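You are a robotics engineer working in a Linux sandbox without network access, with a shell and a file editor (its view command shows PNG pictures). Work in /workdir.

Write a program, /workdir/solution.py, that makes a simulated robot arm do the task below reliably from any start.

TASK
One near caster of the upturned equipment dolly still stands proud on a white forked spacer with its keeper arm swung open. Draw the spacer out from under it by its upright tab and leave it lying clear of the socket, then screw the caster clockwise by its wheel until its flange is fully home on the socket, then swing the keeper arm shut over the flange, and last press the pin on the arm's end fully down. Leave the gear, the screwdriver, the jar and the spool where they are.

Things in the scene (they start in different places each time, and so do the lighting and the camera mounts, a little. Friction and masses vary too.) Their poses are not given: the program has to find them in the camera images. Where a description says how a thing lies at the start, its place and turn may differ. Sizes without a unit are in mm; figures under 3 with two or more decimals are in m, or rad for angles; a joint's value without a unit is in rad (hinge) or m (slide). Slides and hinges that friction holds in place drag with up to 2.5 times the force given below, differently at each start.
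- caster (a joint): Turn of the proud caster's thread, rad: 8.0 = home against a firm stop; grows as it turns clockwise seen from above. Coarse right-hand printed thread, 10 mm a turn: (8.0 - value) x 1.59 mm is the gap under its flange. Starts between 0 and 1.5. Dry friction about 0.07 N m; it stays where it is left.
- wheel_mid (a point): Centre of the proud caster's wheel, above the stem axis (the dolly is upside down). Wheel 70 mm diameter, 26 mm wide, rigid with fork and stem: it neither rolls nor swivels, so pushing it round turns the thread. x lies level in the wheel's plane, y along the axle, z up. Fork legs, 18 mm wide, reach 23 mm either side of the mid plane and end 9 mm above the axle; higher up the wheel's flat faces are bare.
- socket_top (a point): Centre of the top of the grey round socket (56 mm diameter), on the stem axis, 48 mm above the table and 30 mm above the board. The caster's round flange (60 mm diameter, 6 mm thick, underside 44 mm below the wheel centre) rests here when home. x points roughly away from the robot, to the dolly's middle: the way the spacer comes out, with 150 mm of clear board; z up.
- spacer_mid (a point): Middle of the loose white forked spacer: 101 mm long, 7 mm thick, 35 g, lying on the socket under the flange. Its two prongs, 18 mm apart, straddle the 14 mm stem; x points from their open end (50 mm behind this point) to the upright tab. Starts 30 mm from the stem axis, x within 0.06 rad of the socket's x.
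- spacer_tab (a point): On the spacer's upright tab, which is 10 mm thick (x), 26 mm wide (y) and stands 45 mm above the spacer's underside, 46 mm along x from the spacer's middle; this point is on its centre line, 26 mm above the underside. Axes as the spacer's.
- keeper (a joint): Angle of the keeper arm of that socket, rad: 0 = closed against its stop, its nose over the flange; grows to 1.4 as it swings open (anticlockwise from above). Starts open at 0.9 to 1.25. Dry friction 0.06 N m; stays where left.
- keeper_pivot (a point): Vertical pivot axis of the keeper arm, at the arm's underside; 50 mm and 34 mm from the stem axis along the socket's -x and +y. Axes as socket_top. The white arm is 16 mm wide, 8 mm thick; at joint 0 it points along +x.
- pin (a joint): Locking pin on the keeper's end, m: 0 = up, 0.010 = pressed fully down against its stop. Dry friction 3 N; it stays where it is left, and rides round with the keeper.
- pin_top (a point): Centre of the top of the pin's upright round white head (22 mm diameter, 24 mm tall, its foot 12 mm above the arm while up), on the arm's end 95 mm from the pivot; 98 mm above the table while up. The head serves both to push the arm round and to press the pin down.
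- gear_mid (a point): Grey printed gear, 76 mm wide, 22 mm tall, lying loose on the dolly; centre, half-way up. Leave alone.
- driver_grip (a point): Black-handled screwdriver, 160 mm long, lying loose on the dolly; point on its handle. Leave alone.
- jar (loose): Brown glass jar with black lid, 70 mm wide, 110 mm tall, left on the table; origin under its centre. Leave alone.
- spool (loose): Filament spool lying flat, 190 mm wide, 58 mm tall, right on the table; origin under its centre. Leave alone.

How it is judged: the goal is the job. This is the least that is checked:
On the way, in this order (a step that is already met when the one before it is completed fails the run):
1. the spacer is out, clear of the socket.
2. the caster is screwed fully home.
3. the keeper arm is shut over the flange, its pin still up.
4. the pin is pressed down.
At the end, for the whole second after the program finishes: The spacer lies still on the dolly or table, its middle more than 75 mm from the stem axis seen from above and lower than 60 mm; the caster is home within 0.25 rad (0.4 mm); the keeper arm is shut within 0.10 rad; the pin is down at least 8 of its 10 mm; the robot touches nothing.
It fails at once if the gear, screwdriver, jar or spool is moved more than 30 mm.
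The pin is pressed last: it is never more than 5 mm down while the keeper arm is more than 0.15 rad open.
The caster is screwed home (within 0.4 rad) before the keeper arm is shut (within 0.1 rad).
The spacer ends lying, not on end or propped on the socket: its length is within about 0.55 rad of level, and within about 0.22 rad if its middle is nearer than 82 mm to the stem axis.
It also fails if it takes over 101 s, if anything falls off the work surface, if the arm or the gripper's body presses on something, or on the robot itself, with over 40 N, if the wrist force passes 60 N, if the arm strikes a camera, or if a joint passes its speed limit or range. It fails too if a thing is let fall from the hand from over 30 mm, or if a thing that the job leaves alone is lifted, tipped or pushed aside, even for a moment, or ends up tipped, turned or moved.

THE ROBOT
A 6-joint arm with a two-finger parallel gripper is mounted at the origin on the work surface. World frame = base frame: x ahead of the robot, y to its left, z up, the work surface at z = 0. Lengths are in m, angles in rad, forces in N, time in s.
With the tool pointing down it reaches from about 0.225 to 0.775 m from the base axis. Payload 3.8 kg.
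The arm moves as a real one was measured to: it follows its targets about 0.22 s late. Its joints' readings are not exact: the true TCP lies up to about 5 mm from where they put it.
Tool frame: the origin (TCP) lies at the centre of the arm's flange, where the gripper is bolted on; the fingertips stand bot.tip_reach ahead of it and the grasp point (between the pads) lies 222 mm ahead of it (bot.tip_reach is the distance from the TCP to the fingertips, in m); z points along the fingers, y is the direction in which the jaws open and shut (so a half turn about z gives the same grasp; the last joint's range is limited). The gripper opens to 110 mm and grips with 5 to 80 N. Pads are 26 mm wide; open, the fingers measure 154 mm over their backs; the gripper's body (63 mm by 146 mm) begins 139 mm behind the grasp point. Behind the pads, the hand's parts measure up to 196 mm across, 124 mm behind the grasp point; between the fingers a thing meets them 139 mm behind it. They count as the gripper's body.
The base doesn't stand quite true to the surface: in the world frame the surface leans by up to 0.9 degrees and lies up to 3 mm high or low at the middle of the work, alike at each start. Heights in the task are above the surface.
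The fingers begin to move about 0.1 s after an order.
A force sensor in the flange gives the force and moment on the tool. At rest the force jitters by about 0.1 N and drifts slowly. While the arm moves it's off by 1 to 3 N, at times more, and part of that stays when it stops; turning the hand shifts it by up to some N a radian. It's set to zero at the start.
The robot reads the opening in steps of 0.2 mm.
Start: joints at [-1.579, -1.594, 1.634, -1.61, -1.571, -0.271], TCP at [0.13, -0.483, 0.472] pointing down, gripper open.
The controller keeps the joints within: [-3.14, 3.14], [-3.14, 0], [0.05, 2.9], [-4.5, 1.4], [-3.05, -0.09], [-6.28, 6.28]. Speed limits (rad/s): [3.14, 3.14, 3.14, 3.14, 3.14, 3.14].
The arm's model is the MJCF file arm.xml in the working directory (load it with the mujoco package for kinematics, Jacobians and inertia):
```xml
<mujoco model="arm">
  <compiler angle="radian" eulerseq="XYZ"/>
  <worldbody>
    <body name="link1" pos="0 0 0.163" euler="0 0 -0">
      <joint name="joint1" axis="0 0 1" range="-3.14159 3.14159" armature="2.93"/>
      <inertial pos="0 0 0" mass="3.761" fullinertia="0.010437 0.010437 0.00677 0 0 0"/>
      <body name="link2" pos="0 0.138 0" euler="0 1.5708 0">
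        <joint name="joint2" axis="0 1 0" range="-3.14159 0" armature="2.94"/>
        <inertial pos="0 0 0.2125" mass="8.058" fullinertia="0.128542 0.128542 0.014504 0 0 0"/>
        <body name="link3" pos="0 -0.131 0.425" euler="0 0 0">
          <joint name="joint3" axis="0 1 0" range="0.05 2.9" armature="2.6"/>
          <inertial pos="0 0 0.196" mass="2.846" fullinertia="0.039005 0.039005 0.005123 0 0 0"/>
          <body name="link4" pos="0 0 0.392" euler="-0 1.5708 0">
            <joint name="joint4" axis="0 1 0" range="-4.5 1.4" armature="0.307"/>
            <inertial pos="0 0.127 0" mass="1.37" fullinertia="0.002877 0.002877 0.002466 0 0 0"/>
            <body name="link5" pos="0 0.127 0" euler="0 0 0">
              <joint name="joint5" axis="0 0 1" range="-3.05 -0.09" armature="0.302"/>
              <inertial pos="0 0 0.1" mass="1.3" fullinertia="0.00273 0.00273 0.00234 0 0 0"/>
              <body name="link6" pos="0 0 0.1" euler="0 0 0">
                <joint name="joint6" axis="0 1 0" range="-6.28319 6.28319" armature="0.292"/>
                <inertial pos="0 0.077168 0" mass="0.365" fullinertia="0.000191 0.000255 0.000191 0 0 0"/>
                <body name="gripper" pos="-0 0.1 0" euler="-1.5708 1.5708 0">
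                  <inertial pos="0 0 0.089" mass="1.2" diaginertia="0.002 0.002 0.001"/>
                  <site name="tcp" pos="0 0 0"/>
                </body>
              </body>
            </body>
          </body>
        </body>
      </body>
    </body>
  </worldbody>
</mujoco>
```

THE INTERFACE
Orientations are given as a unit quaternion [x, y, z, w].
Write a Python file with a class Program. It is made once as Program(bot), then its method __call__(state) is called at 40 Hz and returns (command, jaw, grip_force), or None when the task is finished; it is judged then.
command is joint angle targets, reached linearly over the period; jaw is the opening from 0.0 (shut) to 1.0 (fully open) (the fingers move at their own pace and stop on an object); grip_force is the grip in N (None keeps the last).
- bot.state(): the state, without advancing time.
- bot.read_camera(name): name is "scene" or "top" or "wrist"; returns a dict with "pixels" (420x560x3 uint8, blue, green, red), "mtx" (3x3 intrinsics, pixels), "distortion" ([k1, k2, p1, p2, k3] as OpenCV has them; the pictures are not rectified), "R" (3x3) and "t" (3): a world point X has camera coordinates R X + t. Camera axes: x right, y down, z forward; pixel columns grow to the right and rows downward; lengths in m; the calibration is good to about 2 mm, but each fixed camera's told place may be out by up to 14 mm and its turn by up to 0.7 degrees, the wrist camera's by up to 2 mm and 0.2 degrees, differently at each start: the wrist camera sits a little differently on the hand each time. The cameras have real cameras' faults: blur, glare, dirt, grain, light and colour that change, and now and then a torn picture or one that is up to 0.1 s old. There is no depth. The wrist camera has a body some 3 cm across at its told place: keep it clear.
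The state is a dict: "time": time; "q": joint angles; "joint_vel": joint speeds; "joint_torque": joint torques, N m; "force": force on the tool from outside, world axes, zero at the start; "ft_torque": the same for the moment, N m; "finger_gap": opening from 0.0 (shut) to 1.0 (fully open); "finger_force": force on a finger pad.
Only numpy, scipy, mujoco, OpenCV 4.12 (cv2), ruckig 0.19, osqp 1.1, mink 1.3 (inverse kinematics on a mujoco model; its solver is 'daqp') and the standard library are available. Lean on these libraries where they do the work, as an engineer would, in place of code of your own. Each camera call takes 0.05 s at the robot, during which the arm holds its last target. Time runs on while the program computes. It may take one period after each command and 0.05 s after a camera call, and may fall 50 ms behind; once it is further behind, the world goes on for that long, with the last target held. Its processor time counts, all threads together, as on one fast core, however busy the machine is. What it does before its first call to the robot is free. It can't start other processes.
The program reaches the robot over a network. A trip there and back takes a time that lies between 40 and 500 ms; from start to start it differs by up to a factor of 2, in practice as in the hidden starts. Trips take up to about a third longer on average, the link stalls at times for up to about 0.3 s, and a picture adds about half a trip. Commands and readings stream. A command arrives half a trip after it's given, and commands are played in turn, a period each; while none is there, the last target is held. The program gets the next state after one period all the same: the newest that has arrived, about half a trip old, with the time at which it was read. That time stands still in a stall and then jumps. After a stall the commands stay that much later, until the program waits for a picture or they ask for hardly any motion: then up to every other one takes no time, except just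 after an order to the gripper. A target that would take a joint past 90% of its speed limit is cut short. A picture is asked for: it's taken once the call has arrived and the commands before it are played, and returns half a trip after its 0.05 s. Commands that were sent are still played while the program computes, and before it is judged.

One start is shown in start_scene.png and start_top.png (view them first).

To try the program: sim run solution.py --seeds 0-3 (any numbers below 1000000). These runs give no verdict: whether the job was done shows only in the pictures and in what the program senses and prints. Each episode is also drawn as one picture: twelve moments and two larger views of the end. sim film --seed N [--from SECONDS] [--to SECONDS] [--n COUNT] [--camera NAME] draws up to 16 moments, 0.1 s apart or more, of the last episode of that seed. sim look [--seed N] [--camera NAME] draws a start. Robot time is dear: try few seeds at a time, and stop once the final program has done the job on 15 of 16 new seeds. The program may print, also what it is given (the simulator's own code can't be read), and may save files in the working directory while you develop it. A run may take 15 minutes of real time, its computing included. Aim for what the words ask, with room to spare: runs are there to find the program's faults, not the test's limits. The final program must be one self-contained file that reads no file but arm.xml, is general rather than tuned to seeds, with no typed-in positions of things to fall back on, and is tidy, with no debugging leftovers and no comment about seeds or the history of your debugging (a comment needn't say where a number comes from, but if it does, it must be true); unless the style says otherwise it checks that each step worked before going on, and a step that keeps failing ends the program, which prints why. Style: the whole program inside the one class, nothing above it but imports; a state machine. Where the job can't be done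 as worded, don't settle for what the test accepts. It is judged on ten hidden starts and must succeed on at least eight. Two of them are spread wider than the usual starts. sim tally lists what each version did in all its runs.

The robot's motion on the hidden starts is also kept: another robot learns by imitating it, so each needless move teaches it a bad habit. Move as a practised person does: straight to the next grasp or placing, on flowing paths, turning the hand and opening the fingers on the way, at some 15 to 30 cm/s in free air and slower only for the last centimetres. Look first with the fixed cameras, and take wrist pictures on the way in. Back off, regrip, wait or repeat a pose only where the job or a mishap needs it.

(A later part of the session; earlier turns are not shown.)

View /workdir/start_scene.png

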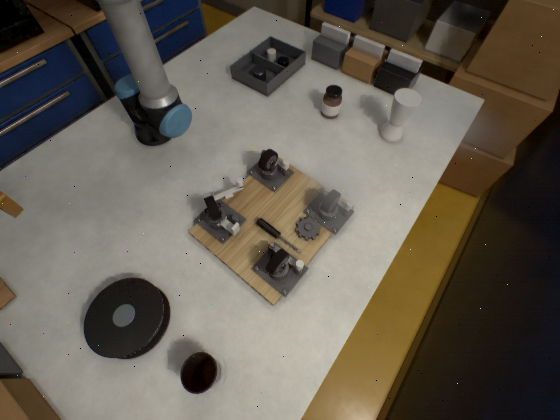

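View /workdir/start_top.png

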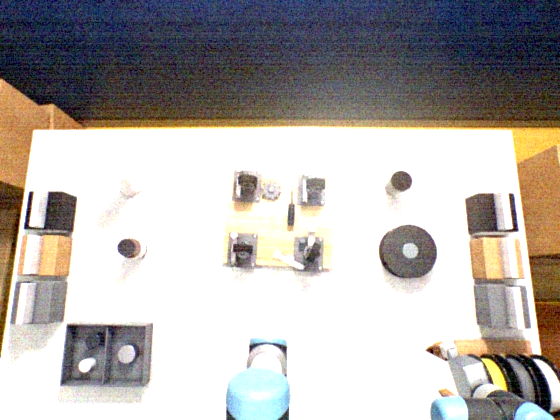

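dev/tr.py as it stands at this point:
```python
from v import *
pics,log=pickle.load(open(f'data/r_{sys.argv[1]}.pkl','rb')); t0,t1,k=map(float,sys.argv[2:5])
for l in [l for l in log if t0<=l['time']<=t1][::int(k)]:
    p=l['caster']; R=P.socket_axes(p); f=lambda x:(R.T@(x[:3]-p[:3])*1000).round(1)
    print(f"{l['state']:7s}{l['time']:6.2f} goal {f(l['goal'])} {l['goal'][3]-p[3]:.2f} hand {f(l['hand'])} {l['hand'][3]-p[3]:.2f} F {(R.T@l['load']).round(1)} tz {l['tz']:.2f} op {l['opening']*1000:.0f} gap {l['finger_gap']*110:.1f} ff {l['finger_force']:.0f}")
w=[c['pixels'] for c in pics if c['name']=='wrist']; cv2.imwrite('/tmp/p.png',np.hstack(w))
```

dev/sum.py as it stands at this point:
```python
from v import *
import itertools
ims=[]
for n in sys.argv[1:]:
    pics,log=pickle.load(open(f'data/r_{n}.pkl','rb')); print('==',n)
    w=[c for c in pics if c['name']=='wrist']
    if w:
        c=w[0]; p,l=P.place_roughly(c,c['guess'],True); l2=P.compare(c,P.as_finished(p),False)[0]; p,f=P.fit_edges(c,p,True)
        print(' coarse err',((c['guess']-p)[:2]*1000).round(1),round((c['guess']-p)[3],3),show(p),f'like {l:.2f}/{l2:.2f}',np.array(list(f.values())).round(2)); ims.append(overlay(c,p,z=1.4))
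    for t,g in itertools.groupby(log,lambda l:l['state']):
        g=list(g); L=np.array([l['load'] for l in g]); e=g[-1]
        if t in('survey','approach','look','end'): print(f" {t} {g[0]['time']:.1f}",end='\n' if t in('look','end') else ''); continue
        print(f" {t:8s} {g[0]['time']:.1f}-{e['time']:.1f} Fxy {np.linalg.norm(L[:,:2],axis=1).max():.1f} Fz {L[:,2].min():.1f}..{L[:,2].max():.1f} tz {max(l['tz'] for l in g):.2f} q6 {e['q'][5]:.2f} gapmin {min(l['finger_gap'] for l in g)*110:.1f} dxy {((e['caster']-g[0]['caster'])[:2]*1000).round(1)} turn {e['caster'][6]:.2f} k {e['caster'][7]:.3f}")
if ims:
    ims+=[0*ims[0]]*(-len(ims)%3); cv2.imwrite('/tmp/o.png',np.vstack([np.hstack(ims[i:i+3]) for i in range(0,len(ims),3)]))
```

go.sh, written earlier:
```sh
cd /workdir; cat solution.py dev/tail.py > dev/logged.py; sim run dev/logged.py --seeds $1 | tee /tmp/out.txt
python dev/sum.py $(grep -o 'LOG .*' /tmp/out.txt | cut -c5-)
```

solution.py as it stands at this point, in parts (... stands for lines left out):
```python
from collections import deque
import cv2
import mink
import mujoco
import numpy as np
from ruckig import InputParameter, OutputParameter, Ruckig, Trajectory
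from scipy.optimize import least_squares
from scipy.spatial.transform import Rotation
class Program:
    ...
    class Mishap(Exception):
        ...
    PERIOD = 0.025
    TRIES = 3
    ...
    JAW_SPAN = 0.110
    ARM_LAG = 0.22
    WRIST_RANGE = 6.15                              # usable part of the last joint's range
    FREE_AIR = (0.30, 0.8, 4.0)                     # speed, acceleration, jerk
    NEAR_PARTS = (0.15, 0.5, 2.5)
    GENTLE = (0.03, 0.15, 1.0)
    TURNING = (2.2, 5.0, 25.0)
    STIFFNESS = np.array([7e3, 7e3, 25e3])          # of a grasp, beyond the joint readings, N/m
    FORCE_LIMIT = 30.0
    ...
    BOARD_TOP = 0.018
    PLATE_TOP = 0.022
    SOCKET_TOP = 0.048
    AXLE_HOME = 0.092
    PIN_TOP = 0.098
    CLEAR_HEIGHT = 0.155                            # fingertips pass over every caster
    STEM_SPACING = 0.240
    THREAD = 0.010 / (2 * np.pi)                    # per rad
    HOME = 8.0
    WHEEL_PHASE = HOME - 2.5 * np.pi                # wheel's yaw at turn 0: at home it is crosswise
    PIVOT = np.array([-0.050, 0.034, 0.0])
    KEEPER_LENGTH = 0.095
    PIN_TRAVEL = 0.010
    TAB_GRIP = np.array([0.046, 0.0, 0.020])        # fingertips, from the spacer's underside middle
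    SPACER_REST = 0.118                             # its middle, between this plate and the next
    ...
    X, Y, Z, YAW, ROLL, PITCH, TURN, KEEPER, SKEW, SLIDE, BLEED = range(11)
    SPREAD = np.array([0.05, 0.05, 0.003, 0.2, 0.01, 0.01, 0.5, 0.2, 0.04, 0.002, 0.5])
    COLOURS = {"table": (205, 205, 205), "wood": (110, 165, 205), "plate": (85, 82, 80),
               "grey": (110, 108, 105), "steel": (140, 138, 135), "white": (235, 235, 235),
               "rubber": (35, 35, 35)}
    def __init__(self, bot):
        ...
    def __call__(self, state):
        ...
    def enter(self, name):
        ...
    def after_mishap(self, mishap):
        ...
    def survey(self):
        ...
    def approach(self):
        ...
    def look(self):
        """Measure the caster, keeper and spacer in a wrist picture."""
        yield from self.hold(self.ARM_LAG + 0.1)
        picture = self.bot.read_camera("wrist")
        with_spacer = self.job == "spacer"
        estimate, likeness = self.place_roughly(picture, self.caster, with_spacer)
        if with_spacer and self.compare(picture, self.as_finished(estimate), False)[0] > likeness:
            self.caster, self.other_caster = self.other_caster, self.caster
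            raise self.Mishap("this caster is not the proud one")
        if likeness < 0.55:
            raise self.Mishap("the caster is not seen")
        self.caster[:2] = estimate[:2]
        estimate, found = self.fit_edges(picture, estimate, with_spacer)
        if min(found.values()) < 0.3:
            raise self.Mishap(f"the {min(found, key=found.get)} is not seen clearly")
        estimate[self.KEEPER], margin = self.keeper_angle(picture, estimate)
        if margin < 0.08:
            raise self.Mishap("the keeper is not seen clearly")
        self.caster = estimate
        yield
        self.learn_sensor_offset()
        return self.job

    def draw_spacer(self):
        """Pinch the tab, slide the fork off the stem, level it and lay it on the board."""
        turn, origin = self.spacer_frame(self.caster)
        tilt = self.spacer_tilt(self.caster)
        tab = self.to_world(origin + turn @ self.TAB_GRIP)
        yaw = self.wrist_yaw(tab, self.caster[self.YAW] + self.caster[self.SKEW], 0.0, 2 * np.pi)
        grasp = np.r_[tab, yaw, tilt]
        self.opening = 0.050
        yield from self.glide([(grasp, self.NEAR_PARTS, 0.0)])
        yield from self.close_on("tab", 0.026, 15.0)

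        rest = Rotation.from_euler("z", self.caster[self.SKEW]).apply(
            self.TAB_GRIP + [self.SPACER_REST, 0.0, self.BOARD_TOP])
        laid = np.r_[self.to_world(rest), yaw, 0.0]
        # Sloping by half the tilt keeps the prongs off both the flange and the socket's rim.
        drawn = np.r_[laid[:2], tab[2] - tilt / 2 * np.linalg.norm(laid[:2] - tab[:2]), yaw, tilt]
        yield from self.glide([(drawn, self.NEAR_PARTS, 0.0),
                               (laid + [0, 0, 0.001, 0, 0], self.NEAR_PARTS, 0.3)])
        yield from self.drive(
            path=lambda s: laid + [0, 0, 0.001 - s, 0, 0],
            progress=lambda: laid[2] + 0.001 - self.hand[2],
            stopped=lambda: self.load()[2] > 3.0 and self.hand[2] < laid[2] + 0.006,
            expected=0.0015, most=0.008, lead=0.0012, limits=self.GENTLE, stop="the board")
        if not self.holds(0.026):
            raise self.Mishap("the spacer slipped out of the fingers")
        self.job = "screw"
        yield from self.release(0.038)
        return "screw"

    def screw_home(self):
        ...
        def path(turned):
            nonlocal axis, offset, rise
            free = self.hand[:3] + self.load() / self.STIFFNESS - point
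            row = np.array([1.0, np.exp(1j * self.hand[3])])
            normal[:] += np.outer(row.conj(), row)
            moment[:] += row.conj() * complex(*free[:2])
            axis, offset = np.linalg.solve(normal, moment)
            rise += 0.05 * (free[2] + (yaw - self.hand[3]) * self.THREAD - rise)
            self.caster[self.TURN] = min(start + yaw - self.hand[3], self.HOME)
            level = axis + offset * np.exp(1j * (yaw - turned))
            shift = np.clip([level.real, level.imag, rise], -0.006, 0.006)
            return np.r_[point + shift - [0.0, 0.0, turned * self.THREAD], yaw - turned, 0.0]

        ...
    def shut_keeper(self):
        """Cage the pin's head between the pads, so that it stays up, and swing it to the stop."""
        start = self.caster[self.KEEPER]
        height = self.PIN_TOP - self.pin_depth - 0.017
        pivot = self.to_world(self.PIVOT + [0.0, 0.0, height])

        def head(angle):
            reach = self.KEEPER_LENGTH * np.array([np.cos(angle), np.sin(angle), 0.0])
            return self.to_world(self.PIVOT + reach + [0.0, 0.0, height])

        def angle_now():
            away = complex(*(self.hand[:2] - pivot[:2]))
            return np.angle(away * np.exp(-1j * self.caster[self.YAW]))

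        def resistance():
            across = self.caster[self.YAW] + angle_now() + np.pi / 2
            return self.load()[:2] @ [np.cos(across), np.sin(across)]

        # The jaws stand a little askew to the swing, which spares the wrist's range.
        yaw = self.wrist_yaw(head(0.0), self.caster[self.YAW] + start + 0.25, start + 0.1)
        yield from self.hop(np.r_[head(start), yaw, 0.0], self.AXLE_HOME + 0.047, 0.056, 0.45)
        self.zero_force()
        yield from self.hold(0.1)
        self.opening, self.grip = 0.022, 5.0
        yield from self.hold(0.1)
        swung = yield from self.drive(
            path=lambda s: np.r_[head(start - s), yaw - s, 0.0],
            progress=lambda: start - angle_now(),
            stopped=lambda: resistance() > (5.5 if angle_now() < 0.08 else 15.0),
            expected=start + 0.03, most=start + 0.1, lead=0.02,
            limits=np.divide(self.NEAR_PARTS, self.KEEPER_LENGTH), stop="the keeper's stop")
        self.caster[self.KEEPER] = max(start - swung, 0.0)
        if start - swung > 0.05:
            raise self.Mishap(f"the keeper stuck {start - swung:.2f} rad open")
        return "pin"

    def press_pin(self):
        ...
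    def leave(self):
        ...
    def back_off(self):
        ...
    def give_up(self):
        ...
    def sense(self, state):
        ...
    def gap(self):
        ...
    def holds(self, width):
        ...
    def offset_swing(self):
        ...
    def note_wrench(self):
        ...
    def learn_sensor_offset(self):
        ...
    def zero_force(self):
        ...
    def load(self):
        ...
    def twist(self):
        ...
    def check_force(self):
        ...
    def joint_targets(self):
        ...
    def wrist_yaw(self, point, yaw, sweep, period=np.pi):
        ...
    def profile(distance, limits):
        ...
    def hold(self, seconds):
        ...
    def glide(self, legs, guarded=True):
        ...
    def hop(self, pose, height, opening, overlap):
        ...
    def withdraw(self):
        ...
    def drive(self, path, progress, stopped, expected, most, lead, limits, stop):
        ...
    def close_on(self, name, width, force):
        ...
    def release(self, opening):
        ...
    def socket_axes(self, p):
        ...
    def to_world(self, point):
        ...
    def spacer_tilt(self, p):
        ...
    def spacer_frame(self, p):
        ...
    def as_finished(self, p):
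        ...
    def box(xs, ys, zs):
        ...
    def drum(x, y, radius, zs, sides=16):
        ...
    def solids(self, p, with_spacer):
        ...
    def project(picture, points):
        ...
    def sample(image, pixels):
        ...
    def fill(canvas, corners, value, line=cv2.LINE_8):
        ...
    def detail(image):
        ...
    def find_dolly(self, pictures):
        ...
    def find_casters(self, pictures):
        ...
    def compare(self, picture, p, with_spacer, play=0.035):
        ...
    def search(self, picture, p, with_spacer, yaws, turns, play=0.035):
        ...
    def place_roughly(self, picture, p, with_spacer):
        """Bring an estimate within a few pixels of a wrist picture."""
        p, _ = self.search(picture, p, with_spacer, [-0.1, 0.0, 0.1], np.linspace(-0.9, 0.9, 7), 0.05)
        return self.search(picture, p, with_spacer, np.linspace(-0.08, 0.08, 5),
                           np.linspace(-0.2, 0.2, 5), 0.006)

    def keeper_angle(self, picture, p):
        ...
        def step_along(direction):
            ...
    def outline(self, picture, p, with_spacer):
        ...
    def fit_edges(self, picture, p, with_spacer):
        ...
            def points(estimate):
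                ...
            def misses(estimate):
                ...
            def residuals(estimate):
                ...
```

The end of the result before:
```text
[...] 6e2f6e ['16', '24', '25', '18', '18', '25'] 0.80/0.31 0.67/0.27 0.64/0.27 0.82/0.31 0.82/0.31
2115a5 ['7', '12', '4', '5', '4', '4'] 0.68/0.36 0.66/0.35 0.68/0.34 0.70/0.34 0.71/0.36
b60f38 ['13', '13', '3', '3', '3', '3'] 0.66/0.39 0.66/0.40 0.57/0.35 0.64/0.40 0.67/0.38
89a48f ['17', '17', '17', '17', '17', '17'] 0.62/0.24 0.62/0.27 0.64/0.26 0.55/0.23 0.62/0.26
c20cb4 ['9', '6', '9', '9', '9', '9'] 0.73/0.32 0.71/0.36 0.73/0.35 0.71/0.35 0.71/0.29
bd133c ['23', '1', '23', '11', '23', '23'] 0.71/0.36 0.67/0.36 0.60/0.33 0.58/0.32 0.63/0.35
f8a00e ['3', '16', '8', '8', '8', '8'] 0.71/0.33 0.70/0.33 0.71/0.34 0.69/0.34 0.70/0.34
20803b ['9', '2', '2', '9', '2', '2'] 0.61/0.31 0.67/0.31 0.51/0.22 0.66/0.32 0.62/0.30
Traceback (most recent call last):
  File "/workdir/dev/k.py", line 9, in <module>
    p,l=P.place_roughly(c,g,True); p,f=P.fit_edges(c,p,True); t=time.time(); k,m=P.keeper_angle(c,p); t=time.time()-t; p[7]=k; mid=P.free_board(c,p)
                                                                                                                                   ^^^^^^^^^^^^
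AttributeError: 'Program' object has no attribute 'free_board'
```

```bash
cd /workdir; sed -i 's/if likeness < 0.55:/if likeness < 0.4:/' solution.py; bash dev/go.sh 2,11,16,17
```

```text
seed 2: ran (23.72 s, 0.37 s of it while the program computed)
  peaks (forces smoothed over 0.04 s; joint_speed as a share of its limit): {'wrist_N': 17.69, 'joint_speed': 0.7}
  printed:
    Done: spacer out, caster home, keeper shut, pin down.
    LOG f8a00e
seed 11: ran (24.37 s, 0.38 s of it while the program computed)
  peaks (forces smoothed over 0.04 s; joint_speed as a share of its limit): {'wrist_N': 17.87, 'joint_speed': 0.7}
  printed:
    Done: spacer out, caster home, keeper shut, pin down.
    LOG 6e2f6e
seed 16: ran (24.22 s, 0.37 s of it while the program computed)
  peaks (forces smoothed over 0.04 s; joint_speed as a share of its limit): {'wrist_N': 16.19, 'joint_speed': 0.7}
  printed:
    Done: spacer out, caster home, keeper shut, pin down.
    LOG cef2bb
seed 17: ran (21.9 s, 0.37 s of it while the program computed)
  peaks (forces smoothed over 0.04 s; joint_speed as a share of its limit): {'wrist_N': 16.69, 'joint_speed': 0.7}
  printed:
    Done: spacer out, caster home, keeper shut, pin down.
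    LOG e7db02
seed 2 drawn, picture: /workdir/pics/film_22_2.png
seed 11 drawn, picture: /workdir/pics/film_22_11.png
seed 16 drawn, picture: /workdir/pics/film_22_16.png
seed 17 drawn, picture: /workdir/pics/film_22_17.png
4 run
== f8a00e
 coarse err [1.2 5.6] 0.076 xyz [595.  112.3  -0. ] [-0.026  0.004  0.001  1.388  1.07  -0.004] slide 0.0 bleed -0.29 like 0.72/0.33 [0.85 0.82 0.84]
 survey 0.0 approach 0.6 look 3.9
 spacer   4.7-8.4 Fxy 3.4 Fz -1.2..7.1 tz 0.02 q6 -3.15 gapmin 23.9 dxy [0. 0.] turn 1.39 k 1.075
 screw    8.4-15.0 Fxy 11.4 Fz -2.2..10.2 tz 0.69 q6 4.76 gapmin 23.9 dxy [-1.4 -0.7] turn 8.00 k 1.075
 keeper   15.0-19.5 Fxy 5.9 Fz -1.7..1.6 tz 0.76 q6 2.95 gapmin 22.0 dxy [0. 0.] turn 8.00 k 1.075
 pin      19.6-21.2 Fxy 8.5 Fz -1.8..11.9 tz -0.01 q6 2.96 gapmin 19.2 dxy [0. 0.] turn 8.00 k 0.000
 leave    21.2-22.3 Fxy 6.9 Fz -1.8..16.3 tz -0.01 q6 2.96 gapmin 19.2 dxy [0. 0.] turn 8.00 k 0.000
 end 22.3
== 6e2f6e
 coarse err [-22.1 -11.1] 0.125 xyz [404.7 298.5   0.8] [-0.225  0.01   0.003  1.273  1.07  -0.004] slide 0.1 bleed -0.31 like 0.82/0.31 [0.92 0.72 1.  ]
 survey 0.0 approach 0.7 look 4.1
 spacer   5.1-8.9 Fxy 4.1 Fz -0.8..10.9 tz 0.07 q6 -2.70 gapmin 23.9 dxy [0. 0.] turn 1.27 k 0.995
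 screw    8.9-15.7 Fxy 15.8 Fz -1.7..13.4 tz 0.71 q6 5.36 gapmin 23.9 dxy [-2.4 -0.6] turn 8.00 k 0.995
 keeper   15.7-20.2 Fxy 5.6 Fz -2.1..2.0 tz 0.78 q6 3.50 gapmin 22.0 dxy [0. 0.] turn 8.00 k 0.995
 pin      20.2-21.7 Fxy 8.6 Fz -1.9..10.4 tz 0.05 q6 3.52 gapmin 19.2 dxy [0. 0.] turn 8.00 k 0.000
 leave    21.8-22.8 Fxy 5.9 Fz -2.2..15.9 tz 0.08 q6 3.52 gapmin 19.2 dxy [0. 0.] turn 8.00 k 0.000
 end 22.8
== cef2bb
 coarse err [ 0.8 -4.3] -0.086 xyz [490.  182.4   0.9] [-0.214  0.005  0.006  0.573  1.07  -0.029] slide 0.9 bleed -0.28 like 0.67/0.29 [0.74 0.95 0.8 ]
 survey 0.0 approach 0.7 look 3.8
 spacer   4.7-8.5 Fxy 2.0 Fz -1.3..7.8 tz 0.04 q6 -2.89 gapmin 23.9 dxy [0. 0.] turn 0.57 k 1.180
 screw    8.6-15.6 Fxy 10.1 Fz -2.4..9.9 tz 0.79 q6 5.08 gapmin 23.9 dxy [-1.4  0.3] turn 8.00 k 1.180
 keeper   15.6-20.1 Fxy 5.8 Fz -2.7..1.8 tz 0.87 q6 3.24 gapmin 22.0 dxy [0. 0.] turn 8.00 k 1.180
 pin      20.1-21.7 Fxy 11.1 Fz -2.4..11.9 tz -0.11 q6 3.27 gapmin 19.2 dxy [0. 0.] turn 8.00 k 0.000
 leave    21.7-22.7 Fxy 6.3 Fz -2.5..15.1 tz -0.10 q6 3.27 gapmin 19.2 dxy [0. 0.] turn 8.00 k 0.000
 end 22.8
== e7db02
 coarse err [-1.2  6.7] -0.02 xyz [ 474.9 -210.6   -1.9] [-0.43   0.003  0.005  1.218  1.07   0.045] slide -0.5 bleed -0.35 like 0.73/0.38 [0.93 0.72 0.98]
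 survey 0.0 approach 0.6 look 3.1
 spacer   3.9-7.7 Fxy 2.9 Fz -0.9..7.8 tz 0.03 q6 -3.36 gapmin 23.9 dxy [0. 0.] turn 1.22 k 1.050
 screw    7.7-14.4 Fxy 5.5 Fz -2.3..8.8 tz 0.68 q6 4.53 gapmin 23.9 dxy [ 0.1 -0.5] turn 8.00 k 1.050
 keeper   14.4-17.9 Fxy 5.9 Fz -2.1..1.5 tz 0.75 q6 5.88 gapmin 22.0 dxy [0. 0.] turn 8.00 k 1.050
 pin      17.9-19.4 Fxy 8.0 Fz -1.1..11.6 tz -0.08 q6 5.90 gapmin 19.0 dxy [0. 0.] turn 8.00 k 0.000
 leave    19.4-20.4 Fxy 6.6 Fz -2.5..15.5 tz -0.08 q6 5.90 gapmin 19.0 dxy [0. 0.] turn 8.00 k 0.000
 end 20.4
```

View /workdir/pics/film_22_11.png

```bash
cd /workdir; python dev/tr.py 6e2f6e 5.6 16 5; sim film --seed 17 --from 5.5 --to 20.5 --n 16 --camera wrist
```

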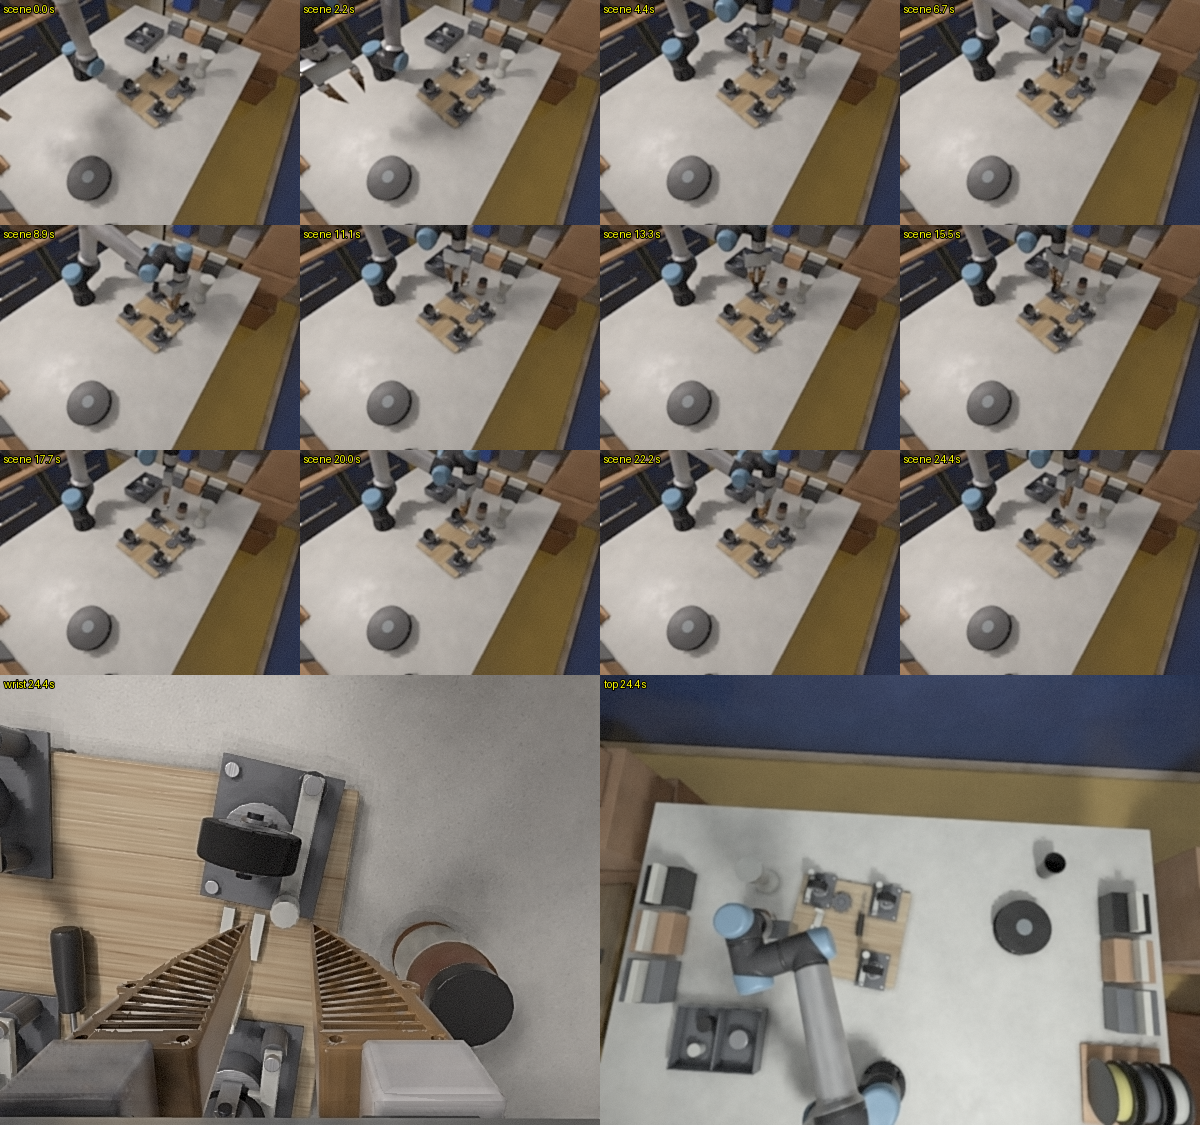

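```text
spacer   5.61 goal [ 66.4  -2.7 114.4] 6.35 hand [ 57.8  -4.6 153.6] 6.41 F [-0.1 -0.4  0.1] tz -0.00 op 50 gap 51.2 ff 0
spacer   5.74 goal [70.5 -1.9 96.1] 6.32 hand [ 58.5  -4.4 150.4] 6.40 F [ 0.1 -1.   0.8] tz 0.00 op 50 gap 50.0 ff 0
spacer   5.88 goal [74.2 -1.1 79.3] 6.30 hand [ 60.6  -3.9 141.4] 6.39 F [ 0.4 -0.2  1.1] tz 0.00 op 50 gap 50.0 ff 0
spacer   6.00 goal [76.6 -0.5 68.3] 6.28 hand [ 63.7  -3.2 127.5] 6.37 F [0.1 0.1 0.2] tz 0.01 op 50 gap 50.0 ff 0
spacer   6.12 goal [77.5 -0.4 64.3] 6.28 hand [ 67.5  -2.4 110.8] 6.35 F [ 0.5 -0.3  0.7] tz -0.00 op 50 gap 50.0 ff 0
spacer   6.25 goal [77.6 -0.3 64. ] 6.28 hand [71.2 -1.6 93.6] 6.32 F [ 0.6 -0.2 -0.5] tz 0.00 op 50 gap 50.0 ff 0
spacer   6.38 goal [77.6 -0.3 64. ] 6.28 hand [74.3 -1.  79.2] 6.30 F [-0.3 -0.4 -0.2] tz 0.00 op 0 gap 50.0 ff 0
spacer   6.49 goal [77.6 -0.3 64. ] 6.28 hand [76.1 -0.7 70.6] 6.29 F [-0.6  0.1 -0.4] tz 0.00 op 0 gap 50.0 ff 0
spacer   6.62 goal [77.6 -0.3 64. ] 6.28 hand [77.  -0.5 66.3] 6.28 F [-0.1  0.5  0.4] tz 0.00 op 0 gap 50.0 ff 0
spacer   6.74 goal [77.6 -0.3 64. ] 6.28 hand [77.4 -0.4 64.7] 6.28 F [-0.   0.1  0.6] tz 0.00 op 0 gap 27.2 ff 0
spacer   6.87 goal [78.4 -0.3 64. ] 6.28 hand [77.5 -0.3 64.3] 6.28 F [-1.2 -0.8  3.2] tz 0.05 op 0 gap 23.9 ff 15
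spacer   6.99 goal [84.  -0.4 63.8] 6.28 hand [77.6 -0.3 64.2] 6.28 F [-1.  -1.   3.7] tz 0.06 op 0 gap 23.9 ff 15
spacer   7.12 goal [97.1 -0.4 63.3] 6.28 hand [77.6 -0.3 64.2] 6.28 F [-1.8 -1.1  3.9] tz 0.06 op 0 gap 23.9 ff 15
spacer   7.22 goal [115.1  -0.4  62.7] 6.28 hand [77.7 -0.3 64.1] 6.28 F [-3.5 -1.   3.6] tz 0.06 op 0 gap 23.9 ff 15
spacer   7.37 goal [133.7  -0.5  62.1] 6.28 hand [80.9 -0.3 63.9] 6.28 F [-1.3 -0.   0.4] tz 0.00 op 0 gap 23.9 ff 15
spacer   7.47 goal [150.3  -0.5  61.5] 6.28 hand [88.  -0.3 63.7] 6.28 F [-0.7 -0.5 -0.3] tz 0.00 op 0 gap 23.9 ff 15
spacer   7.62 goal [160.5  -0.5  60.7] 6.28 hand [104.4  -0.2  63.2] 6.28 F [-0.8 -0.6  0.2] tz -0.00 op 0 gap 23.9 ff 15
spacer   7.73 goal [163.7  -0.6  56.5] 6.28 hand [118.5  -0.2  62.7] 6.28 F [ 0.2 -0.1 -0.4] tz 0.01 op 0 gap 23.9 ff 15
spacer   7.84 goal [163.9  -0.6  48.6] 6.28 hand [133.1  -0.3  62.2] 6.28 F [0.1 0.3 0.5] tz 0.00 op 0 gap 23.9 ff 15
spacer   7.99 goal [164.   -0.7  41.5] 6.28 hand [150.1  -0.4  61.3] 6.28 F [ 0.6 -0.3  0.2] tz -0.00 op 0 gap 23.9 ff 15
spacer   8.12 goal [164.   -0.7  39.1] 6.28 hand [158.6  -0.5  59.1] 6.28 F [ 0.9 -0.6  0.8] tz -0.00 op 0 gap 23.9 ff 15
spacer   8.20 goal [164.   -0.7  39. ] 6.28 hand [161.3  -0.5  55.8] 6.28 F [ 0.8 -0.3  0.2] tz 0.01 op 0 gap 23.9 ff 15
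spacer   8.35 goal [164.   -0.7  38.3] 6.28 hand [163.3  -0.6  47.9] 6.28 F [ 0.  -0.6 -0.5] tz 0.00 op 0 gap 23.9 ff 15
spacer   8.50 goal [164.   -0.7  37.5] 6.28 hand [163.7  -0.7  42. ] 6.28 F [-0.1 -0.2 -0.7] tz 0.01 op 0 gap 23.9 ff 15
spacer   8.61 goal [164.   -0.7  37.5] 6.28 hand [163.9  -0.7  40.2] 6.28 F [-0.5 -0.4 -0.1] tz 0.00 op 0 gap 23.9 ff 15
spacer   8.70 goal [164.   -0.7  37.5] 6.28 hand [163.9  -0.7  39.3] 6.28 F [-0.6 -0.3  0.8] tz 0.00 op 0 gap 23.9 ff 15
spacer   8.88 goal [164.   -0.7  37.5] 6.28 hand [164.3  -0.7  38.7] 6.28 F [-2.5 -3.  10.7] tz 0.03 op 38 gap 23.9 ff 15
screw    8.99 goal [164.   -0.7  38.2] 6.28 hand [164.4  -0.7  38.6] 6.28 F [-3.1 -3.5 12.6] tz 0.02 op 38 gap 23.9 ff 15
screw    9.11 goal [164.   -0.7  45.1] 6.28 hand [164.4  -0.7  38.4] 6.28 F [-0.2 -0.5  0.4] tz 0.00 op 38 gap 28.7 ff 0
screw    9.20 goal [163.9  -0.5  63.7] 6.28 hand [164.   -0.7  37.6] 6.28 F [-0.1 -0.6  0.5] tz 0.00 op 38 gap 36.6 ff 0
screw    9.37 goal [163.4  -0.2  91.4] 6.28 hand [163.9  -0.8  37.8] 6.28 F [-0.5 -0.5  0.5] tz 0.01 op 38 gap 38.0 ff 0
screw    9.49 goal [158.3   0.  120.3] 6.24 hand [163.8  -0.8  41.1] 6.28 F [-0.2 -0.  -1.2] tz 0.01 op 38 gap 38.0 ff 0
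screw    9.62 goal [142.9   0.2 142.9] 6.14 hand [163.8  -0.7  51.8] 6.28 F [-0.5 -0.6 -1. ] tz 0.00 op 60 gap 38.0 ff 0
screw    9.72 goal [116.5   0.3 153.6] 5.96 hand [163.9  -0.4  67.2] 6.28 F [ 0.  -0.4 -1.2] tz 0.01 op 60 gap 38.0 ff 0
screw    9.87 goal [ 82.8   0.3 155.5] 5.73 hand [161.7   0.   97.5] 6.26 F [ 0.5 -0.1  0.8] tz 0.01 op 60 gap 38.0 ff 0
screw    9.99 goal [ 48.8   0.3 155.3] 5.49 hand [153.1   0.4 122.7] 6.20 F [1.1 0.2 0.3] tz 0.02 op 60 gap 49.1 ff 0
screw   10.12 goal [ 21.7   0.3 154.5] 5.31 hand [134.9   0.6 141.1] 6.08 F [ 2.2 -0.1  1.5] tz 0.01 op 60 gap 59.2 ff 0
screw   10.22 goal [  5.7   0.3 149.6] 5.20 hand [113.8   0.8 149.3] 5.93 F [ 1.6 -0.5 -0.5] tz 0.00 op 60 gap 59.9 ff 0
screw   10.37 goal [  0.3   0.2 139.1] 5.16 hand [ 76.1   1.1 154.2] 5.68 F [-0.4 -0.6 -1.1] tz 0.00 op 60 gap 59.9 ff 0
screw   10.50 goal [ -0.1   0.1 127.6] 5.16 hand [ 44.2   1.1 155. ] 5.46 F [ 0.5  0.4 -0.1] tz -0.00 op 60 gap 59.9 ff 0
screw   10.62 goal [ -0.    0.  119.8] 5.16 hand [ 22.9   1.  152.8] 5.32 F [-1.2 -0.6  0.8] tz -0.00 op 60 gap 59.9 ff 0
screw   10.75 goal [ -0.    0.  117.7] 5.16 hand [  8.6   0.7 145.6] 5.22 F [-0.6 -0.5  0.7] tz -0.01 op 60 gap 59.9 ff 0
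screw   10.87 goal [ -0.   -0.  117.7] 5.16 hand [  3.2   0.4 136.4] 5.18 F [-0.7 -0.3  0.6] tz -0.01 op 60 gap 59.9 ff 0
screw   10.94 goal [ -0.   -0.  117.7] 5.16 hand [  1.7   0.3 130.5] 5.17 F [ 0.8 -0.2 -0.3] tz -0.00 op 0 gap 59.9 ff 0
screw   11.12 goal [ -0.   -0.  117.7] 5.16 hand [  0.3   0.  121.1] 5.16 F [ 0.4 -0.  -0. ] tz 0.00 op 0 gap 59.9 ff 0
screw   11.24 goal [ -0.   -0.  117.7] 5.16 hand [  0.1  -0.  118.9] 5.16 F [ 0.2 -0.1  0.3] tz -0.00 op 0 gap 59.4 ff 0
screw   11.37 goal [ -0.2  -0.1 117.7] 5.16 hand [ -0.4  -0.2 118. ] 5.16 F [-14.2  -7.   12.1] tz -0.04 op 0 gap 24.2 ff 30
screw   11.49 goal [ -0.9  -0.4 117.9] 5.14 hand [ -0.8  -0.3 117.9] 5.16 F [-10.4  -6.1  12.4] tz -0.04 op 0 gap 24.2 ff 30
screw   11.62 goal [ -1.3  -0.6 117.9] 5.07 hand [ -0.8  -0.3 117.9] 5.16 F [-10.5  -6.   12.8] tz -0.04 op 0 gap 24.2 ff 30
screw   11.75 goal [ -1.5  -0.6 117.7] 4.92 hand [ -0.9  -0.3 117.9] 5.16 F [-9.4 -5.9 11.8] tz -0.03 op 0 gap 24.0 ff 30
screw   11.84 goal [ -1.7  -0.4 117.4] 4.70 hand [ -1.1  -0.5 118. ] 5.15 F [-7.9 -5.3 10.6] tz 0.05 op 0 gap 24.0 ff 30
screw   12.00 goal [ -1.7  -0.2 117.1] 4.43 hand [ -1.5  -0.6 118. ] 5.10 F [-5.9 -3.2  8.2] tz 0.07 op 0 gap 24.0 ff 30
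screw   12.12 goal [ -1.7   0.  116.7] 4.16 hand [ -1.7  -0.7 117.9] 5.01 F [-4.5 -2.7  6.9] tz 0.06 op 0 gap 24.0 ff 30
screw   12.19 goal [ -1.6   0.2 116.3] 3.88 hand [ -1.7  -0.7 117.8] 4.93 F [-3.9 -2.8  5.4] tz 0.07 op 0 gap 24.0 ff 30
screw   12.35 goal [ -1.5   0.4 115.9] 3.61 hand [ -1.9  -0.6 117.5] 4.69 F [-3.1 -3.8  5.7] tz 0.07 op 0 gap 23.9 ff 30
screw   12.48 goal [ -1.3   0.4 115.5] 3.33 hand [ -1.9  -0.5 117.1] 4.43 F [-3.2 -4.5  5. ] tz 0.07 op 0 gap 23.9 ff 30
screw   12.62 goal [ -1.2   0.4 115. ] 3.06 hand [ -1.8  -0.4 116.6] 4.13 F [-3.  -5.2  4.6] tz 0.06 op 0 gap 23.9 ff 30
screw   12.75 goal [ -1.1   0.2 114.6] 2.78 hand [ -1.7  -0.3 116.2] 3.85 F [-2.7 -5.8  4.5] tz 0.05 op 0 gap 23.9 ff 30
screw   12.87 goal [ -1.    0.  114.2] 2.51 hand [ -1.6  -0.3 115.8] 3.60 F [-2.7 -6.1  5.3] tz 0.04 op 0 gap 23.9 ff 30
screw   12.98 goal [ -1.   -0.2 113.8] 2.23 hand [ -1.5  -0.3 115.4] 3.34 F [-3.3 -7.4  5.8] tz 0.04 op 0 gap 23.9 ff 30
screw   13.11 goal [ -1.1  -0.5 113.4] 1.96 hand [ -1.4  -0.4 115. ] 3.07 F [-4.5 -8.2  6.6] tz 0.03 op 0 gap 23.9 ff 30
screw   13.22 goal [ -1.2  -0.7 113. ] 1.68 hand [ -1.4  -0.5 114.6] 2.81 F [-5.2 -7.7  6.1] tz 0.04 op 0 gap 23.9 ff 30
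screw   13.37 goal [ -1.4  -0.9 112.5] 1.41 hand [ -1.5  -0.7 114.1] 2.50 F [-5.  -6.8  5.4] tz 0.03 op 0 gap 23.9 ff 30
screw   13.46 goal [ -1.5  -1.  112.1] 1.13 hand [ -1.5  -0.8 113.8] 2.34 F [-5.6 -6.2  5.4] tz 0.04 op 0 gap 23.9 ff 30
screw   13.61 goal [ -1.7  -1.1 111.7] 0.86 hand [ -1.6  -0.9 113.4] 2.04 F [-6.2 -5.4  5.1] tz 0.06 op 0 gap 23.9 ff 30
screw   13.72 goal [ -1.8  -1.2 111.2] 0.58 hand [ -1.7  -1.  113. ] 1.81 F [-5.5 -4.8  4.7] tz 0.05 op 0 gap 23.9 ff 30
screw   13.87 goal [ -1.9  -1.2 110.8] 0.31 hand [ -1.9  -1.1 112.5] 1.49 F [-4.8 -3.1  3.7] tz 0.06 op 0 gap 23.9 ff 30
screw   13.99 goal [ -2.   -1.1 110.3] 0.03 hand [ -2.   -1.2 112.1] 1.21 F [-4.  -2.1  3.6] tz 0.06 op 0 gap 23.9 ff 30
screw   14.10 goal [ -2.   -1.1 109.9] -0.24 hand [ -2.1  -1.2 111.7] 0.98 F [-5.3 -1.4  2.6] tz 0.08 op 0 gap 23.9 ff 30
screw   14.24 goal [ -2.   -1.1 109.5] -0.52 hand [ -2.2  -1.1 111.2] 0.66 F [-3.1 -0.5  2. ] tz 0.08 op 0 gap 23.9 ff 30
screw   14.36 goal [ -2.  -1. 109.] -0.79 hand [ -2.3  -1.1 110.9] 0.41 F [-3.7  0.2  0.6] tz 0.09 op 0 gap 23.9 ff 30
screw   14.45 goal [ -2.   -1.  108.6] -1.07 hand [ -2.3  -1.1 110.5] 0.21 F [-2.8  0.4  1.2] tz 0.09 op 0 gap 23.9 ff 30
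screw   14.62 goal [ -2.   -1.  108.2] -1.32 hand [ -2.3  -1.1 110. ] -0.16 F [-1.7  0.7  0.7] tz 0.10 op 0 gap 23.9 ff 30
screw   14.72 goal [ -1.9  -1.  107.9] -1.50 hand [ -2.2  -1.1 109.6] -0.38 F [-2.2  1.2  0.4] tz 0.09 op 0 gap 23.9 ff 30
screw   14.86 goal [ -1.9  -1.  107.7] -1.61 hand [ -2.2  -1.1 109.1] -0.69 F [-2.  1.  1.] tz 0.09 op 0 gap 23.9 ff 30
screw   14.95 goal [ -1.9  -1.  107.7] -1.64 hand [ -2.2  -1.1 108.8] -0.89 F [-0.7 -0.1  1.7] tz 0.10 op 0 gap 23.9 ff 30
screw   15.11 goal [ -2.   -1.  107.7] -1.64 hand [ -2.2  -1.1 108.3] -1.21 F [-1.3 -0.7  1.4] tz 0.08 op 0 gap 23.9 ff 30
screw   15.11 goal [ -2.   -1.1 107.7] -1.64 hand [ -2.2  -1.1 108.3] -1.21 F [-1.3 -0.7  1.4] tz 0.08 op 0 gap 23.9 ff 30
screw   15.32 goal [ -2.   -1.1 107.7] -1.64 hand [ -2.1  -1.1 107.8] -1.50 F [-1.4 -0.6  1.6] tz 0.06 op 0 gap 23.9 ff 30
screw   15.48 goal [ -2.   -1.1 107.7] -1.64 hand [ -2.1  -1.1 107.7] -1.60 F [-1.7 -0.8  1.1] tz 0.37 op 0 gap 24.0 ff 30
screw   15.62 goal [  0.1   0.1 107.7] -1.64 hand [  0.    0.1 107.7] -1.63 F [-1.4 -0.5  1.6] tz 0.64 op 56 gap 24.2 ff 30
keeper  15.74 goal [  0.1   0.1 107.7] -1.64 hand [  0.    0.1 107.7] -1.64 F [-1.  -0.9  1.7] tz 0.74 op 56 gap 24.4 ff 31
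keeper  15.85 goal [  0.1   0.1 111.2] -1.64 hand [ -0.    0.1 107.7] -1.64 F [-1.  -0.8  1.8] tz 0.77 op 56 gap 24.4 ff 31
keeper  16.00 goal [  0.1   0.5 121.8] -1.64 hand [  0.1   0.1 107.7] -1.64 F [0.4 0.2 0.4] tz -0.01 op 56 gap 41.3 ff 0
picture: /workdir/pics/part_0_17.png
```

View /workdir/pics/part_0_17.png

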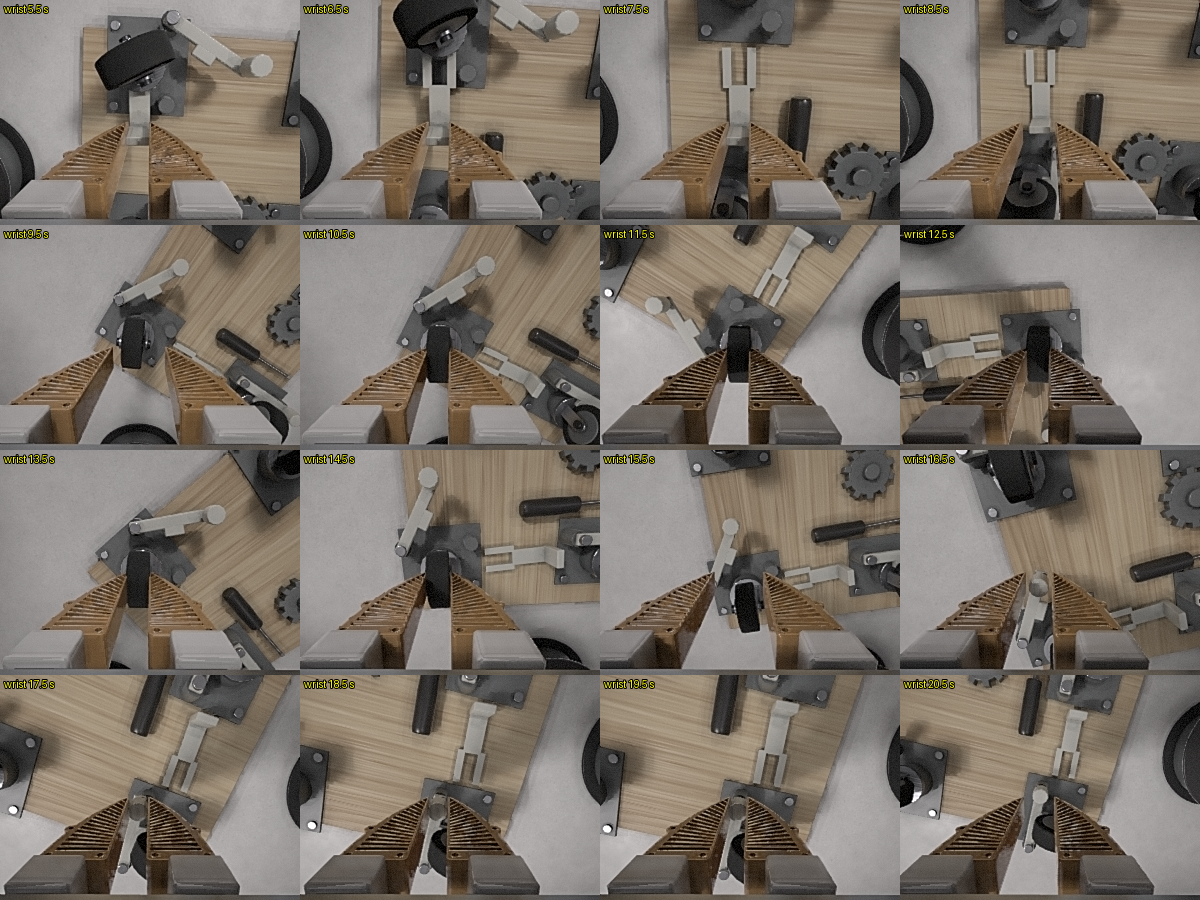

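```bash
cd /workdir; python - <<'E'
s=open('solution.py').read()
def rep(a,b):
    global s
    assert s.count(a)==1,(a,s.count(a)); s=s.replace(a,b)
rep('''        yield from self.hold(0.1)
        self.opening, self.grip = 0.0, force''','''        yield from self.hold(self.ARM_LAG)
        self.opening, self.grip = 0.0, force''')
rep("expected=0.0015, most=0.008","expected=0.001, most=0.008")
rep("start + 0.25, start + 0.1)","start + 0.5, start + 0.05)")
rep("The jaws stand a little askew to the swing, which spares the wrist's range.","With the jaws askew to the swing, the hand hardly has to turn on its way from the wheel.")
rep("min(start + yaw - self.hand[3], self.HOME)","min(start + turned, self.HOME)")
rep("np.linspace(-0.9, 0.9, 7), 0.05)\n","np.linspace(-1.5, 1.5, 11), 0.05)\n        if p[self.TURN] > self.HOME + 0.3:                  # the wheel looks alike each half turn\n            p[self.TURN] -= np.pi\n")
open('solution.py','w').write(s)
E
cd dev; OMP_NUM_THREADS=1 python stress.py | grep -c '\[[rA]'; cd ..
(cat solution.py dev/tail.py; cat <<'E'
    hit=set()
    def find_casters(s,p): return super().find_casters(p)[::-1]
    def check_force(s):
        if s.state=='screw' and s.caster[6]>4 and 's' not in s.hit:
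            s.hit.add('s'); raise s.Mishap('injected')
        if s.state=='keeper' and s.opening<0.03 and s.now['finger_gap']<0.21 and 'k' not in s.hit:
            s.hit.add('k'); raise s.Mishap('injected')
        super().check_force()
E
) > dev/fault.py; sim run dev/fault.py --seeds 18 | tee /tmp/f.txt; python dev/sum.py $(grep -o 'LOG .*' /tmp/f.txt | cut -c5-); bash dev/go.sh 16,19
```

```text
1
seed 18: ran (37.07 s, 1.25 s of it while the program computed)
  peaks (forces smoothed over 0.04 s; joint_speed as a share of its limit): {'wrist_N': 22.8, 'joint_speed': 0.7}
  printed:
    'look' failed at 4.3 s: this caster is not the proud one. Trying again.
    'screw' failed at 15.1 s: injected. Trying again.
    'keeper' failed at 26.2 s: injected. Trying again.
    Done: spacer out, caster home, keeper shut, pin down.
    LOG 1a74c3
seed 18 drawn, picture: /workdir/pics/film_23_18.png
1 run
== 1a74c3
 coarse err [-3.8 -0.9] -0.002 xyz [567.7 212.1   1.4] [ 0.302 -0.003 -0.002  1.737  1.07  -0.001] slide -0.0 bleed 0.02 like 0.52/0.84 [0.92 0.69 0.13]
 survey 0.0 approach 0.5 look 4.0
 approach 4.3 look 6.3
 spacer   7.2-10.6 Fxy 7.3 Fz -1.5..6.1 tz 0.10 q6 -3.61 gapmin 23.9 dxy [0. 0.] turn 0.20 k 1.045
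 screw    10.6-15.1 Fxy 22.3 Fz -8.4..6.1 tz 0.33 q6 -0.89 gapmin 23.9 dxy [0. 0.] turn 4.00 k 1.045
 back off 15.1-15.9 Fxy 8.3 Fz -0.9..3.9 tz 0.15 q6 0.16 gapmin 23.9 dxy [0. 0.] turn 4.00 k 1.045
 approach 15.9 look 18.3
 screw    19.2-24.0 Fxy 7.4 Fz -0.5..3.6 tz 0.81 q6 1.07 gapmin 23.9 dxy [-1.1 -1. ] turn 8.00 k 1.045
 keeper   24.0-26.2 Fxy 2.3 Fz -1.2..1.4 tz 0.88 q6 1.21 gapmin 23.5 dxy [0. 0.] turn 8.00 k 1.045
 back off 26.2-27.2 Fxy 2.5 Fz -1.9..0.7 tz -0.00 q6 1.38 gapmin 22.0 dxy [0. 0.] turn 8.00 k 1.045
 approach 27.2 look 28.5
 keeper   29.4-33.0 Fxy 6.0 Fz -2.2..1.8 tz 0.16 q6 2.19 gapmin 22.0 dxy [0. 0.] turn 8.00 k 0.965
 pin      33.1-34.6 Fxy 8.4 Fz -0.9..11.8 tz -0.06 q6 2.20 gapmin 19.0 dxy [0. 0.] turn 8.00 k 0.000
 leave    34.6-35.6 Fxy 6.9 Fz -2.5..16.3 tz -0.05 q6 2.20 gapmin 19.0 dxy [0. 0.] turn 8.00 k 0.000
 end 35.7
seed 16: ran (24.7 s, 0.37 s of it while the program computed)
  peaks (forces smoothed over 0.04 s; joint_speed as a share of its limit): {'wrist_N': 17.04, 'joint_speed': 0.7}
  printed:
    Done: spacer out, caster home, keeper shut, pin down.
    LOG cef2bb
seed 19: ran (23.76 s, 0.41 s of it while the program computed)
  peaks (forces smoothed over 0.04 s; joint_speed as a share of its limit): {'wrist_N': 16.6, 'joint_speed': 0.7}
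  printed:
    Done: spacer out, caster home, keeper shut, pin down.
    LOG 24700d
seed 16 drawn, picture: /workdir/pics/film_25_16.png
seed 19 drawn, picture: /workdir/pics/film_25_19.png
2 run
== cef2bb
 coarse err [ 0.8 -4.3] -0.086 xyz [490.  182.4   0.9] [-0.214  0.005  0.006  0.573  1.07  -0.029] slide 0.9 bleed -0.28 like 0.67/0.29 [0.74 0.95 0.8 ]
 survey 0.0 approach 0.7 look 3.8
 spacer   4.7-8.8 Fxy 1.7 Fz -1.5..4.6 tz 0.05 q6 -2.89 gapmin 23.9 dxy [0. 0.] turn 0.57 k 1.180
 screw    8.8-15.9 Fxy 9.8 Fz -2.5..6.3 tz 0.77 q6 5.08 gapmin 23.9 dxy [-1.5  0.3] turn 8.00 k 1.180
 keeper   15.9-20.6 Fxy 5.7 Fz -3.1..1.9 tz 0.86 q6 3.00 gapmin 22.0 dxy [0. 0.] turn 8.00 k 1.180
 pin      20.6-22.1 Fxy 9.8 Fz -2.9..11.5 tz -0.12 q6 3.02 gapmin 19.2 dxy [0. 0.] turn 8.00 k 0.000
 leave    22.2-23.2 Fxy 7.6 Fz -2.6..15.2 tz -0.12 q6 3.02 gapmin 19.2 dxy [0. 0.] turn 8.00 k 0.000
 end 23.2
== 24700d
 coarse err [-1.  11.6] -0.004 xyz [515.   40.4  -0.8] [0.004 0.004 0.004 0.812 1.07  0.02 ] slide -0.0 bleed -0.19 like 0.78/0.28 [0.94 0.79 0.88]
 survey 0.0 approach 0.8 look 3.7
 spacer   4.8-8.8 Fxy 1.7 Fz -1.3..4.3 tz 0.02 q6 -3.30 gapmin 23.9 dxy [0. 0.] turn 0.81 k 1.065
 screw    8.8-16.0 Fxy 6.7 Fz -2.0..5.7 tz 0.67 q6 4.59 gapmin 23.9 dxy [-0.6  0.6] turn 8.00 k 1.065
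 keeper   16.1-19.6 Fxy 6.3 Fz -1.3..1.2 tz 0.77 q6 5.69 gapmin 22.0 dxy [0. 0.] turn 8.00 k 1.065
 pin      19.7-21.2 Fxy 8.3 Fz 0.0..11.8 tz 0.01 q6 5.70 gapmin 19.2 dxy [0. 0.] turn 8.00 k 0.000
 leave    21.2-22.2 Fxy 6.1 Fz -1.5..16.1 tz 0.02 q6 5.70 gapmin 19.2 dxy [0. 0.] turn 8.00 k 0.000
 end 22.2
```

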